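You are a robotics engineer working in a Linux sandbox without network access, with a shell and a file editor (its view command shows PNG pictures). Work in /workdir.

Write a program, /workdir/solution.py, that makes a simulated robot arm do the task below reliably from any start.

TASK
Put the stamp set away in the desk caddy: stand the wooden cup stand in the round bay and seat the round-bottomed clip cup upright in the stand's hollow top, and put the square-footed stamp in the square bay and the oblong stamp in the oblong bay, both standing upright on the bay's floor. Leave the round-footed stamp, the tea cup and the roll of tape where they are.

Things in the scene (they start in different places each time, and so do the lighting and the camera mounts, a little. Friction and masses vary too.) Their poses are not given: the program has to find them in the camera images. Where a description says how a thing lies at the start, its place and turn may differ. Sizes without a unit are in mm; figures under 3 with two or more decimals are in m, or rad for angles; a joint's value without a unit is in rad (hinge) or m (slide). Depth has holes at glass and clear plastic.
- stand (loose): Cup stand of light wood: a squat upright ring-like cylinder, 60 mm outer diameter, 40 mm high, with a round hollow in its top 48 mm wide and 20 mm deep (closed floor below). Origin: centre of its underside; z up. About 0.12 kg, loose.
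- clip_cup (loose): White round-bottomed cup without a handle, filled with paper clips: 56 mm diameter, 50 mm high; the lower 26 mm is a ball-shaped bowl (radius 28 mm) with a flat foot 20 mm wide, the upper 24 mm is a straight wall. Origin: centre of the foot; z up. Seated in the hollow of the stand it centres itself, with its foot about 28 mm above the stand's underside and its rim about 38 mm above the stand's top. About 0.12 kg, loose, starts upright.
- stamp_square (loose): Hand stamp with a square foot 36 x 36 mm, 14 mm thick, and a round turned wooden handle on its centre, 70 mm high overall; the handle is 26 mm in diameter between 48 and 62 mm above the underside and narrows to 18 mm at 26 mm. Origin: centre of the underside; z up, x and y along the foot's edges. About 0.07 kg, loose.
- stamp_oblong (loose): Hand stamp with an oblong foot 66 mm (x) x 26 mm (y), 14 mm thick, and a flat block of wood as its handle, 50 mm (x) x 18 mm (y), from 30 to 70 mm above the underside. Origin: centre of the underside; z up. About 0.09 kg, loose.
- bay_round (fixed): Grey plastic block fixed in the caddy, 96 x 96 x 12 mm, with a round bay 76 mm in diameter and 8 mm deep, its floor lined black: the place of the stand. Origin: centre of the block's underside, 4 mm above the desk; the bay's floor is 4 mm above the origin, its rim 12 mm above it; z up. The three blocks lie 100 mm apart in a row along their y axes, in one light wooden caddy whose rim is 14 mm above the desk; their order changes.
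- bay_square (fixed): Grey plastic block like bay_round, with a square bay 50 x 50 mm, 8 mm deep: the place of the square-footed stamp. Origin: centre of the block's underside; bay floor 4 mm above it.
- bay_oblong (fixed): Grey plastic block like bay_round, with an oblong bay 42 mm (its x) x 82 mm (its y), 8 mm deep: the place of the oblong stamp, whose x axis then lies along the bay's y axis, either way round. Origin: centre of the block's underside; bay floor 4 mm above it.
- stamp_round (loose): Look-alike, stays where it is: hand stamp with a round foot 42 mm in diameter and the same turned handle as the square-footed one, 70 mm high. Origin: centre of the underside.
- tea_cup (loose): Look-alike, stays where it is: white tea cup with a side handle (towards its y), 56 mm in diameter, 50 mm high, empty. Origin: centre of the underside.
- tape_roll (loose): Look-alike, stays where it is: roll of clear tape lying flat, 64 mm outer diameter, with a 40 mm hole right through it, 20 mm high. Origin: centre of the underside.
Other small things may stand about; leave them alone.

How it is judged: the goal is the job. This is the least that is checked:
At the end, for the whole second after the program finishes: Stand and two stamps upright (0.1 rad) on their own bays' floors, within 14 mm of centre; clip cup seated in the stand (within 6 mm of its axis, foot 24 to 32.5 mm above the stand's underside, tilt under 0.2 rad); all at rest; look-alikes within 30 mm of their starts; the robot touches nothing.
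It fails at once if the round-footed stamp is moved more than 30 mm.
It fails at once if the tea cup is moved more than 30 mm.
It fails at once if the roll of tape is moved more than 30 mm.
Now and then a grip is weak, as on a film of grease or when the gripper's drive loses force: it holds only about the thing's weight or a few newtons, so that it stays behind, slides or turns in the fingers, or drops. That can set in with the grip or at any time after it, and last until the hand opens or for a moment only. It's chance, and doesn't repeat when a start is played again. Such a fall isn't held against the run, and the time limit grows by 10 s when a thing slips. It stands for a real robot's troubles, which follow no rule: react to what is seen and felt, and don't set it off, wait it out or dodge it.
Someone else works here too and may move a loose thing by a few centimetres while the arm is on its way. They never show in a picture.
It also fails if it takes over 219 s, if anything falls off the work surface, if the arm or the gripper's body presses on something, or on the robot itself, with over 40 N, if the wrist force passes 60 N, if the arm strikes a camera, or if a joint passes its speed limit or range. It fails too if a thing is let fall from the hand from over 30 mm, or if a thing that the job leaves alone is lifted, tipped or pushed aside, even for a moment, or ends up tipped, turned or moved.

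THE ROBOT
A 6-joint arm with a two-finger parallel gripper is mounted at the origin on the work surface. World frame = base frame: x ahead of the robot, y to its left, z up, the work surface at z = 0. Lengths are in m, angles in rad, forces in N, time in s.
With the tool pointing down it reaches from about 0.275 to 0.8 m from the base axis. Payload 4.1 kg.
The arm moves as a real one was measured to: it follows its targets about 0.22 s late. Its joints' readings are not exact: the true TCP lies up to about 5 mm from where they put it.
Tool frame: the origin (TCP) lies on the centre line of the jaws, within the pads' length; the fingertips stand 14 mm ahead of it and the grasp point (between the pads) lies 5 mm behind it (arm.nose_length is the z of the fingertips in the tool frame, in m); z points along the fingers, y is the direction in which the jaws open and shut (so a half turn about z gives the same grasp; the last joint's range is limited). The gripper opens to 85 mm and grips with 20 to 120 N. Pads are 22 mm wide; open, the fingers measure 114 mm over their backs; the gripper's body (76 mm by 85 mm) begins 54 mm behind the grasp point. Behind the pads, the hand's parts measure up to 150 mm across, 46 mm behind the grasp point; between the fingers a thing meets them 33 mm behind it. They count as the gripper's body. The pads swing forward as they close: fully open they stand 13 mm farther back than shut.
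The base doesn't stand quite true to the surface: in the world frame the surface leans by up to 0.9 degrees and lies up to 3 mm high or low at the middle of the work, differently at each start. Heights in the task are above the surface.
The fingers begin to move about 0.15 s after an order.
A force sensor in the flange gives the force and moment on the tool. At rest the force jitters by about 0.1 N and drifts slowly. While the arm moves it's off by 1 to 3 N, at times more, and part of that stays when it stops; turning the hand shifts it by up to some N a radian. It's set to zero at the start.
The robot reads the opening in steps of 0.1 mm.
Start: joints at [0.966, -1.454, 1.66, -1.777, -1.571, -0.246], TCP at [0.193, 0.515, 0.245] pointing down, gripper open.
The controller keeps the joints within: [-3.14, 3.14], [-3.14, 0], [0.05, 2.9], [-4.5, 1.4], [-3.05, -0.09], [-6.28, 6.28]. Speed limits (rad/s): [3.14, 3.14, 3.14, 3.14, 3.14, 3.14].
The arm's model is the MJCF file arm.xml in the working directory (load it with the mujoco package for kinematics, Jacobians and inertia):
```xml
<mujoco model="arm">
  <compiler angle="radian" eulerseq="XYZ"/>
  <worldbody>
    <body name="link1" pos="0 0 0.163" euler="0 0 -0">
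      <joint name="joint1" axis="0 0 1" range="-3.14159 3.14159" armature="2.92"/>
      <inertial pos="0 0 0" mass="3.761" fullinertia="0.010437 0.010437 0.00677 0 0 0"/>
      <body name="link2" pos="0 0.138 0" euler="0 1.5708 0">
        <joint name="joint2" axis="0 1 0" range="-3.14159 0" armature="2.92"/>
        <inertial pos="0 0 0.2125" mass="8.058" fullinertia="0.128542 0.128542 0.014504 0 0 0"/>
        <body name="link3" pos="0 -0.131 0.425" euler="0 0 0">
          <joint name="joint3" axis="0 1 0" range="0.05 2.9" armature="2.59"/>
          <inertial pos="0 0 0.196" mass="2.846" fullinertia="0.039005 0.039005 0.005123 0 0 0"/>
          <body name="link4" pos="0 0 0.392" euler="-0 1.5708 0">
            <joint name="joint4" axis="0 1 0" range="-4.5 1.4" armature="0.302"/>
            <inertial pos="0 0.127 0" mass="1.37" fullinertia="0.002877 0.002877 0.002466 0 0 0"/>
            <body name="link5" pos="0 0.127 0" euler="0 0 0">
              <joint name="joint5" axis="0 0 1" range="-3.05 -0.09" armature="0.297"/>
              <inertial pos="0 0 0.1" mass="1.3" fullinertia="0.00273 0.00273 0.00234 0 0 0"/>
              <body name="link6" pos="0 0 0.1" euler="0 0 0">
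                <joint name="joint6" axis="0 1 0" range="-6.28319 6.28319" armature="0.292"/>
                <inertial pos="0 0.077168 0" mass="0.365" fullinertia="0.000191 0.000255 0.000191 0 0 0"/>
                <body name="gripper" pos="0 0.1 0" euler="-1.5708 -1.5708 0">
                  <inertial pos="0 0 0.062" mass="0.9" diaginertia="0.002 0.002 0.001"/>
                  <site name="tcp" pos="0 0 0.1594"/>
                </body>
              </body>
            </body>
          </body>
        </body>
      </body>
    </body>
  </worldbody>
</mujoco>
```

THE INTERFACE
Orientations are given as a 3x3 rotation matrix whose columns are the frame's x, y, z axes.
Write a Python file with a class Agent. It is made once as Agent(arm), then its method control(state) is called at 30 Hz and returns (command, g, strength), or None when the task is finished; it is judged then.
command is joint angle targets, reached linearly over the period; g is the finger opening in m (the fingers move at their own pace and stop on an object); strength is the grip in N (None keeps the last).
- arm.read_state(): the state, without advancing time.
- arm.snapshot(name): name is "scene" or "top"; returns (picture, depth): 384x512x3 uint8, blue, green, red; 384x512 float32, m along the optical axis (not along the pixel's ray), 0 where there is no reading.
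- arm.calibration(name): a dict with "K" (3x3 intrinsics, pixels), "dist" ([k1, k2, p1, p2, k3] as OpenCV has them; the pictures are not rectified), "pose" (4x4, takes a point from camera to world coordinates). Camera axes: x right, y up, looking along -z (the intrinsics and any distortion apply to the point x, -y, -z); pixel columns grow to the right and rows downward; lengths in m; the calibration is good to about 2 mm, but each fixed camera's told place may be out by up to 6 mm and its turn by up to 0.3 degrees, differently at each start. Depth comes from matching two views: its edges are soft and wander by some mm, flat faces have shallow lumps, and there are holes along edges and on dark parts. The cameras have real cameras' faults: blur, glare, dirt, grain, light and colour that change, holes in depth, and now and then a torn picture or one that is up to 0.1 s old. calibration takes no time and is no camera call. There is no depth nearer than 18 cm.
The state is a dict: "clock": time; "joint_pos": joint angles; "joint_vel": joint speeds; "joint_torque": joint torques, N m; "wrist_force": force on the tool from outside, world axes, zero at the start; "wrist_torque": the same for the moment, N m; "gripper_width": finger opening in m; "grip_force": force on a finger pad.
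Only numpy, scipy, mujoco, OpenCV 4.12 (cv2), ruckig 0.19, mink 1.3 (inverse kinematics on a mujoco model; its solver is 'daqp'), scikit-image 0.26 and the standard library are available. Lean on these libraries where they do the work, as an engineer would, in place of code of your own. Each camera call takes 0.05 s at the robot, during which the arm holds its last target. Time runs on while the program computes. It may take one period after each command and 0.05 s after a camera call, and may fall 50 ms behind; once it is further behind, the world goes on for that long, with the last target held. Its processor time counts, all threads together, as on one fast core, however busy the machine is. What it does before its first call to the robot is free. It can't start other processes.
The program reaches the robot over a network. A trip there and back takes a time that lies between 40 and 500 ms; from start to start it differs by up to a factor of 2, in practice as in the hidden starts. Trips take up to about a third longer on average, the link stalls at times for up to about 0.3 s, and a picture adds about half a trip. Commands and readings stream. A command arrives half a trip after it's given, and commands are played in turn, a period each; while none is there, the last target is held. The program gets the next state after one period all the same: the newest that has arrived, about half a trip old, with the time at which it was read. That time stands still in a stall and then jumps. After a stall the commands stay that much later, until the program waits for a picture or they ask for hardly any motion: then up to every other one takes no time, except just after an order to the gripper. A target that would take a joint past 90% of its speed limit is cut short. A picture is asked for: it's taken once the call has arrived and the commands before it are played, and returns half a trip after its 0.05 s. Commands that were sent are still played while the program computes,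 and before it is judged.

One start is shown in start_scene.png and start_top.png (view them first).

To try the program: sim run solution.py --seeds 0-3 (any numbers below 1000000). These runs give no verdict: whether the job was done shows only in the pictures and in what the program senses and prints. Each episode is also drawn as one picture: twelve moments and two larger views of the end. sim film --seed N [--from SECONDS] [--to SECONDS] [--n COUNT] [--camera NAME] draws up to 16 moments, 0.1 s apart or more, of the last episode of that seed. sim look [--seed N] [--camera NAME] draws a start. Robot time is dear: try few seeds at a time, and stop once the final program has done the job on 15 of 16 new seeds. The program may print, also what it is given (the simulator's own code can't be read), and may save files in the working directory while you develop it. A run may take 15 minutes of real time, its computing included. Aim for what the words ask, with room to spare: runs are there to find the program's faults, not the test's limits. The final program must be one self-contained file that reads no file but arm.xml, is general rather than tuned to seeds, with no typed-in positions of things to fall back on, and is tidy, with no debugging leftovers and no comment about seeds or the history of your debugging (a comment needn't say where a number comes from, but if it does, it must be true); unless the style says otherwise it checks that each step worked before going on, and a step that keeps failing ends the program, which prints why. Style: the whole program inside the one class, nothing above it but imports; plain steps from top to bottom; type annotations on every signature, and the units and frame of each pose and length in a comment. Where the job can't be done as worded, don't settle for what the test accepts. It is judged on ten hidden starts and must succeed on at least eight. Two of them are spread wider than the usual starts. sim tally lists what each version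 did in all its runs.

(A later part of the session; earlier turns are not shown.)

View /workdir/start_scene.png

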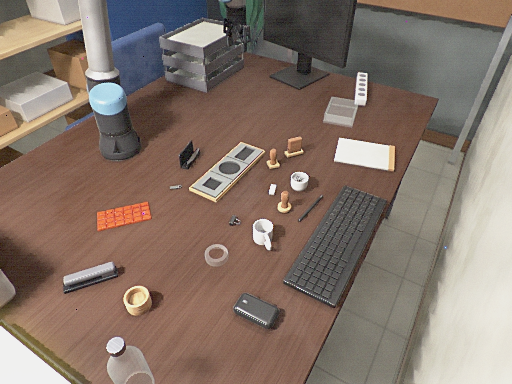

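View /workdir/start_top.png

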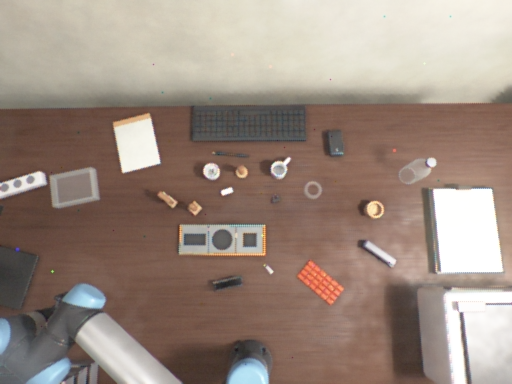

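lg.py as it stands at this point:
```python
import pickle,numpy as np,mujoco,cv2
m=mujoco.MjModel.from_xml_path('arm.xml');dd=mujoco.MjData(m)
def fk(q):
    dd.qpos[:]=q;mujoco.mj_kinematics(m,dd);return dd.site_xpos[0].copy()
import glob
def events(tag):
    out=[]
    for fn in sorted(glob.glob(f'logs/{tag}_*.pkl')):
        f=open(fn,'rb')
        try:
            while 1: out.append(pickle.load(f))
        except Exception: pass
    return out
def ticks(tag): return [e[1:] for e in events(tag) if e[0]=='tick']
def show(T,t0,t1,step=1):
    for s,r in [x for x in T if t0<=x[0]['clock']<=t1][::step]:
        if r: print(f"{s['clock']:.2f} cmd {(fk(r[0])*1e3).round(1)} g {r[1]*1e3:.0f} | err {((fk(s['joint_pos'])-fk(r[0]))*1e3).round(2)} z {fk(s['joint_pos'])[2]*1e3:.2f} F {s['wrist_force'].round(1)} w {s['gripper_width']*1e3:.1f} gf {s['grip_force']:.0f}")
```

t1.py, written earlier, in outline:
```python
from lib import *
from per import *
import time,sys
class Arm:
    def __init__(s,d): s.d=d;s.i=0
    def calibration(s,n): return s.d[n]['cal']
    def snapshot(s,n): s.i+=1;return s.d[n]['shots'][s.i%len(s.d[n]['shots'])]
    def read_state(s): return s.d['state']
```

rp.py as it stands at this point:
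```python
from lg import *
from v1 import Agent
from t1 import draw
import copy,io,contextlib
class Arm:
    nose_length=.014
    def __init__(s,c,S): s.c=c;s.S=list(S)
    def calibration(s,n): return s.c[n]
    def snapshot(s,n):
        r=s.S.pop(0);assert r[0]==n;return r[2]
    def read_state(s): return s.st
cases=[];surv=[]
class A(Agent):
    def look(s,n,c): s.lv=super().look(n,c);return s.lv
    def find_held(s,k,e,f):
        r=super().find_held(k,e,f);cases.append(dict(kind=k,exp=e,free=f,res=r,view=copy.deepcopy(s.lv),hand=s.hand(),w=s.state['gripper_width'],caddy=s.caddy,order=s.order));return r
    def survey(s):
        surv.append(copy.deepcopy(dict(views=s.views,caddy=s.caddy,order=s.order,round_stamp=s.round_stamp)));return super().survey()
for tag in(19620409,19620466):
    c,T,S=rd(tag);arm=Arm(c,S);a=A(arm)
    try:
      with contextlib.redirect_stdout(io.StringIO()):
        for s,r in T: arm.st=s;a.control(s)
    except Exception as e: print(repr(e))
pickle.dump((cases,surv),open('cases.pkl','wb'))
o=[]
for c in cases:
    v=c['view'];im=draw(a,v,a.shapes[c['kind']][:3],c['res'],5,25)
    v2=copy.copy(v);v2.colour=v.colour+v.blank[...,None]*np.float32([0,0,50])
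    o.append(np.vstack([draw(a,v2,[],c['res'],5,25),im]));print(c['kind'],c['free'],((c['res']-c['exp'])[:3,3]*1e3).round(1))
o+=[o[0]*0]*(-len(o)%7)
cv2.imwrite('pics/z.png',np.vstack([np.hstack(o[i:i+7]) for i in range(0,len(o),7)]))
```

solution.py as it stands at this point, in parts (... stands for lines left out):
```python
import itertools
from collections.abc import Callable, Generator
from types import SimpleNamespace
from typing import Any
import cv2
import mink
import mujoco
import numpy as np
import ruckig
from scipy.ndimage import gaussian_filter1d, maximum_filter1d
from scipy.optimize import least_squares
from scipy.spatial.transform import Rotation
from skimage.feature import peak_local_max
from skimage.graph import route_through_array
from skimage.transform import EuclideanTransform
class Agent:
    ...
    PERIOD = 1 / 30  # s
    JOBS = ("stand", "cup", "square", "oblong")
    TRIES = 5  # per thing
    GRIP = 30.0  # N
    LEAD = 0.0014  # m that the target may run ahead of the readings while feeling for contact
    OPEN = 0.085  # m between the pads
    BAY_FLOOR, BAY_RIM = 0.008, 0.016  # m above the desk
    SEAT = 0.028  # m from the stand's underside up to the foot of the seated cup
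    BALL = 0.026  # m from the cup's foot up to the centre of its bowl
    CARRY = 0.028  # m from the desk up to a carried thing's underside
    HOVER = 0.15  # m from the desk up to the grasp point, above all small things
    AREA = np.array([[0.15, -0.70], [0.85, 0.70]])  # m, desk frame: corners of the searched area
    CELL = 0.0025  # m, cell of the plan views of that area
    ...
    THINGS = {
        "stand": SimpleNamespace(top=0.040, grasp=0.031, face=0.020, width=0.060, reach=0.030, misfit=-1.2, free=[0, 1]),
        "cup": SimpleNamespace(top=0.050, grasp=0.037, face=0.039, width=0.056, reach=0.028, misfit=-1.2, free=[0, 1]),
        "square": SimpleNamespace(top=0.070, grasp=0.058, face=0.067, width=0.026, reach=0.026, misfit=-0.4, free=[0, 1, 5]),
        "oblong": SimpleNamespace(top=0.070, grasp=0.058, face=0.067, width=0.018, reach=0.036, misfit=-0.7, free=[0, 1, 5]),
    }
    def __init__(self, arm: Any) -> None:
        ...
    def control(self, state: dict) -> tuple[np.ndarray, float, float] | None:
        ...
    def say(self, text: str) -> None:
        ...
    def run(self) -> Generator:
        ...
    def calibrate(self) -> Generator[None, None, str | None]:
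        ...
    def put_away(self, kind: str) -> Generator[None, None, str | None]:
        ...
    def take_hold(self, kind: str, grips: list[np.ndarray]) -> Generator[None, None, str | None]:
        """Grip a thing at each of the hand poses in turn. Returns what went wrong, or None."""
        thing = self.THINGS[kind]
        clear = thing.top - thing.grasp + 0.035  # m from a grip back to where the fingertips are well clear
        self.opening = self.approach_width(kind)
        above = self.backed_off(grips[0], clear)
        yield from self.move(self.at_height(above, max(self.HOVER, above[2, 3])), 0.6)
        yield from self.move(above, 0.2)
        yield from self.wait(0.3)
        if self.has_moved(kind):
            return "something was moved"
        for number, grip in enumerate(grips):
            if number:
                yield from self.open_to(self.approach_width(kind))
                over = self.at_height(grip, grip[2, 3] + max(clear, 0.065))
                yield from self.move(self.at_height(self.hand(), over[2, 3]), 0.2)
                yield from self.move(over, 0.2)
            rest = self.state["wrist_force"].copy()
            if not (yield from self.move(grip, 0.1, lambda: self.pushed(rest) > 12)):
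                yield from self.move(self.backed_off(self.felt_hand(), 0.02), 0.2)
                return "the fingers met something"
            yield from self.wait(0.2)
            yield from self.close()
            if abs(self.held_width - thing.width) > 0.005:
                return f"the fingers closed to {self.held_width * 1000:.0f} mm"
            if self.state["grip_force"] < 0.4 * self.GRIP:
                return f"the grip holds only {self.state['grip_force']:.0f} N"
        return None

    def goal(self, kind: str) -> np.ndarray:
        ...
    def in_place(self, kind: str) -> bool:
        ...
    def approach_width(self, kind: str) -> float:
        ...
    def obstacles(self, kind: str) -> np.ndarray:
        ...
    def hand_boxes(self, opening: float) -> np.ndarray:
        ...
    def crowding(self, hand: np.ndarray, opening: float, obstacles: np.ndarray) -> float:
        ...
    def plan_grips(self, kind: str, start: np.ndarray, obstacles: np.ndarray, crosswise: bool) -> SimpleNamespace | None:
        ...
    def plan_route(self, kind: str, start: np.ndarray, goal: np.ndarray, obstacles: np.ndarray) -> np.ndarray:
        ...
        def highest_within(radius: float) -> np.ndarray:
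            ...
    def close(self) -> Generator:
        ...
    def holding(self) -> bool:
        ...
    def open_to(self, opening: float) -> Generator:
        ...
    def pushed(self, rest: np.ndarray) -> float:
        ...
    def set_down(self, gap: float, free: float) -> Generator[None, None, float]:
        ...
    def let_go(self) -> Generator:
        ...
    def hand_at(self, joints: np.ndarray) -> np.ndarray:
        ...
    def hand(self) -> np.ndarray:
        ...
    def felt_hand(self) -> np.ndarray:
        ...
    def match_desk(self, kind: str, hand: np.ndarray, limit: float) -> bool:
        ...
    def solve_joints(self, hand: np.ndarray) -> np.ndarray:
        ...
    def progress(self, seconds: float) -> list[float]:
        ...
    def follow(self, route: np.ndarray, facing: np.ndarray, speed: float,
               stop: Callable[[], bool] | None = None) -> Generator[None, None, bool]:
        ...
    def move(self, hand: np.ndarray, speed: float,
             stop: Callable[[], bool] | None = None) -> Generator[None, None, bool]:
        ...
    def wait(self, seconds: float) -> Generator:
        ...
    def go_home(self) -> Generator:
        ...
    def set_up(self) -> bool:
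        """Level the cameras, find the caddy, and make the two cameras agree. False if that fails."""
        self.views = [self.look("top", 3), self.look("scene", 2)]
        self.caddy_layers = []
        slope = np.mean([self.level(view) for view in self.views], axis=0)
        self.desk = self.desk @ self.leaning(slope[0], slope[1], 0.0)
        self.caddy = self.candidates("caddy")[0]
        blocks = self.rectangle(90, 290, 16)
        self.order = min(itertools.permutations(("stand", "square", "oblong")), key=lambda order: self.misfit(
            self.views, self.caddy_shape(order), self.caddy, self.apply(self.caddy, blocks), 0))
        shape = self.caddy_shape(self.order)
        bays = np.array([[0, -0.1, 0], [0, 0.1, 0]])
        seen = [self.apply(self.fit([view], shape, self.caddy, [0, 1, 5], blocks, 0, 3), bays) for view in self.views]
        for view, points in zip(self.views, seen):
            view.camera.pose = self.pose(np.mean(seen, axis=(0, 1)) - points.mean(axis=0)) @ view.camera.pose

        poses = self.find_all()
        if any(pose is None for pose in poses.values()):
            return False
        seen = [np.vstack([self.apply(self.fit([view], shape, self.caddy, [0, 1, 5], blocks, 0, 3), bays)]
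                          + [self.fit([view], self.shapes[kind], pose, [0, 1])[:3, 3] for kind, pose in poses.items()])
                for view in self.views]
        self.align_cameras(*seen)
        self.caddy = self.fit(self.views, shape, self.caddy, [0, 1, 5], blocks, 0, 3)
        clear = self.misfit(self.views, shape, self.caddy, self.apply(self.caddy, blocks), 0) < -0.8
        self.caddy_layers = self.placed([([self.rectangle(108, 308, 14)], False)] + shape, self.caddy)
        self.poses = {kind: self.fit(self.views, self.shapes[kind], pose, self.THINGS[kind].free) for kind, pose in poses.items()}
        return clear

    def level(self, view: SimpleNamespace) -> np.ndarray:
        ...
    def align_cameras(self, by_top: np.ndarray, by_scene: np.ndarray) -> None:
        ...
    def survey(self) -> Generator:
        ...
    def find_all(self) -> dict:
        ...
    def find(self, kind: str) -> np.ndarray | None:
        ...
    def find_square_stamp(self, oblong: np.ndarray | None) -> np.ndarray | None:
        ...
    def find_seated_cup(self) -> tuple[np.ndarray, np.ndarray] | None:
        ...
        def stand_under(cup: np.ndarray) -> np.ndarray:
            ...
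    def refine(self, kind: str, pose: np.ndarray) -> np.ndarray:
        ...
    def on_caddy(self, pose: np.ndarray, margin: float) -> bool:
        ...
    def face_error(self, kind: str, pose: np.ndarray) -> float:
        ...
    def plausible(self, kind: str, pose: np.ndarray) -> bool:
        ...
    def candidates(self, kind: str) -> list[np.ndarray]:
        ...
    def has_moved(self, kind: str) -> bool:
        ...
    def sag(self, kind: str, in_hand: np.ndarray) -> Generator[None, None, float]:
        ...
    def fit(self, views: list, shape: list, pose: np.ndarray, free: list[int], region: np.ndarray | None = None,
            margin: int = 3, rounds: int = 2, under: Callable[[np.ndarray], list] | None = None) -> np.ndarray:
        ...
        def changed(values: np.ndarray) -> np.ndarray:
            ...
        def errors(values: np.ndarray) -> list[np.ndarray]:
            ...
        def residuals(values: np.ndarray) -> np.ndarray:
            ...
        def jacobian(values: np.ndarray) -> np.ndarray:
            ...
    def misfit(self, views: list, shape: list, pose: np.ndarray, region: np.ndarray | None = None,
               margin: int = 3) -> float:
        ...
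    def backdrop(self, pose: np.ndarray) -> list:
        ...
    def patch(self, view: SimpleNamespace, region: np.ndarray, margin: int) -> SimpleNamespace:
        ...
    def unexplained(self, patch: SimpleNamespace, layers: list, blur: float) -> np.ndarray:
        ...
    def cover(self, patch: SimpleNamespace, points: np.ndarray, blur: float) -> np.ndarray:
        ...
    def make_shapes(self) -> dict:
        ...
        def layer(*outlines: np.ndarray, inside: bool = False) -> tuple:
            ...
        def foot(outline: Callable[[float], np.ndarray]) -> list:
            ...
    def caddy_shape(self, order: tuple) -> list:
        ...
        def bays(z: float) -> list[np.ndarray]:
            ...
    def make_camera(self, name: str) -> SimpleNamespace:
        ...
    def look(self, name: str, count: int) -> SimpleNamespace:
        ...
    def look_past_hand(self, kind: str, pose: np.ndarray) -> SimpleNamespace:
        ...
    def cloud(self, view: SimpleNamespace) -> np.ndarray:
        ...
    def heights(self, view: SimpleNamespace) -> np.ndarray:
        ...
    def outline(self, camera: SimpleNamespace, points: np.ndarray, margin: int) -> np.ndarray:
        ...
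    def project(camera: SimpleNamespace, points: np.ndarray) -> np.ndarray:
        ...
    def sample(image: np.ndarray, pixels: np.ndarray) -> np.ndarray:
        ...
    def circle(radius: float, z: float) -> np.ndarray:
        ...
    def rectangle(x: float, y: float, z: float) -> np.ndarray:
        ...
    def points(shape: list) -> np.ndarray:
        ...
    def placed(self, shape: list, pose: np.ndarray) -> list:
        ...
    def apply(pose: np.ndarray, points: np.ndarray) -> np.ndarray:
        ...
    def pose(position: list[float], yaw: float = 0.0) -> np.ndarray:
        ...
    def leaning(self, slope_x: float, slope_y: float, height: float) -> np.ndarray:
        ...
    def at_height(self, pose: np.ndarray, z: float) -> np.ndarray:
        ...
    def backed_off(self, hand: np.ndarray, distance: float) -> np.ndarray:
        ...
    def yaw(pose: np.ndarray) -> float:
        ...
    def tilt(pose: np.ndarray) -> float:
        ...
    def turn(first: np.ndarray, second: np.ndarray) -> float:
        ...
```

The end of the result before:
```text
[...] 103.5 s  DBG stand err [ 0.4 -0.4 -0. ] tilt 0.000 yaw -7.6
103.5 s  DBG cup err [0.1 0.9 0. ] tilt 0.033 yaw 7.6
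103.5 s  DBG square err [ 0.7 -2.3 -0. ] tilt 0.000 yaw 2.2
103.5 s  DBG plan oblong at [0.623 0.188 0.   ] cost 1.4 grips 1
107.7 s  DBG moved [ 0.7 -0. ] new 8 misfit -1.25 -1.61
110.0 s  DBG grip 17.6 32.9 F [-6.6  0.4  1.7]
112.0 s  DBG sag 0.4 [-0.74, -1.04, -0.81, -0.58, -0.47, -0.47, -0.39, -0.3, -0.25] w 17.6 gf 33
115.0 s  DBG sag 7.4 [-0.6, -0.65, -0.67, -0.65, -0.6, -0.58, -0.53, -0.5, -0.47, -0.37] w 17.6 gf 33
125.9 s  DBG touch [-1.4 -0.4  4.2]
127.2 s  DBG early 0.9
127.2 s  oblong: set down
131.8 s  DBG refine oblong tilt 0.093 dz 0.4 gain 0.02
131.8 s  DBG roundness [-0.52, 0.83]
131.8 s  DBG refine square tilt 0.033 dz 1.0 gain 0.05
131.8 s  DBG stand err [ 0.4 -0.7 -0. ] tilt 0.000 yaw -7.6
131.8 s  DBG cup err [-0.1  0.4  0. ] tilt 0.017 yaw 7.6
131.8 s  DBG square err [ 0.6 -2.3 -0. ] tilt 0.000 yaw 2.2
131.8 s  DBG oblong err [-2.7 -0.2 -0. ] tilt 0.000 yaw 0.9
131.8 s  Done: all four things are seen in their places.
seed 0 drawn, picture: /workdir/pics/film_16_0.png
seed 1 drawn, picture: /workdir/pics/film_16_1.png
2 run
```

```bash
cd /workdir; cat > rp.py <<'E'
from lg import *
from t1 import draw
import copy,io,contextlib,sys,importlib.util,os
def replay(tag,src):
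    spec=importlib.util.spec_from_file_location('m',src);M=importlib.util.module_from_spec(spec);spec.loader.exec_module(M)
    E=events(tag);it=iter([e for e in E if e[0] in('state','read','shot')]);cal={e[1]:e[2] for e in E if e[0]=='cal'}
    class Arm:
        nose_length=.014
        def calibration(s,n): return cal[n]
        def snapshot(s,n):
            e=next(it);assert e[0]=='shot';return e[2],e[3].astype('f4')/5000
        def read_state(s): return next(it)[1]
    out=[]
    def ctx(s): return copy.deepcopy({k:v for k,v in vars(s).items() if k in('views','cameras','caddy','order','caddy_layers','round_stamp','poses','joints','desk','state','opening','held_width')})
    class A(M.Agent):
        def look_past_hand(s,kind,pose):
            v=super().look_past_hand(kind,pose);out.append(dict(what=sys._getframe(1).f_code.co_name,kind=kind,pose=pose,view=copy.deepcopy(v),ctx=ctx(s),tag=tag));return v
        def find_all(s):
            if hasattr(s,'poses'): out.append(dict(what='survey',ctx=ctx(s),tag=tag))
            return super().find_all()
    a=A(Arm())
    with contextlib.redirect_stdout(io.StringIO()):
        try:
            for e in it:
                assert e[0]=='state';a.control(e[1])
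        except Exception as ex: print('replay ended',repr(ex),file=sys.stderr)
    pickle.dump((cal,out),open(f'logs/case_{tag}.pk','wb'))
    return a,out
if __name__=='__main__':
    import re
    for tag in re.findall(r'^log (\d+)',open(f'out_{sys.argv[1]}.txt').read(),re.M): replay(tag,f'logs/sol_{sys.argv[1]}.py')
E
python rp.py 0-1; cat > t5.py <<'E'
from lg import *
from t1 import draw
from solution import Agent
import copy,sys
def agent(cal,c):
    class Arm:
        nose_length=.014
        def calibration(s,n): return cal[n]
    a=Agent(Arm());vars(a).update(copy.deepcopy(c['ctx']))
    if 'view' in c:
        def look(n,k):
            v=copy.copy(c['view']);v.blank=v.blank&False;return v
        a.look=look
    return a
if __name__=='__main__':
  o=[]
  for fn in sorted(glob.glob('logs/case_*')):
    cal,out=pickle.load(open(fn,'rb'))
    for c in out:
        if c['what']=='survey':continue
        a=agent(cal,c);v=c['view'];sh=a.shapes[c['kind']]
        p=a.patch(v,a.apply(c['pose'],a.points(sh)),3);m=np.zeros(v.blank.shape,bool);m[p.pixels[:,1].astype(int),p.pixels[:,0].astype(int)]=1
        v2=copy.copy(v);v2.colour=v.colour+(~m)[...,None]*np.float32([0,0,60])
        o.append(np.vstack([draw(a,v2,[],c['pose'],4,22),draw(a,v,sh[:3],c['pose'],4,22)]))
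  o+=[o[0]*0]*(-len(o)%9)
  cv2.imwrite('pics/z.png',np.vstack([np.hstack(o[i:i+9]) for i in range(0,len(o),9)]))
E
python t5.py
```

View /workdir/pics/z.png

View /workdir/pics/film_16_1.png

```text
replay ended AssertionError()
```

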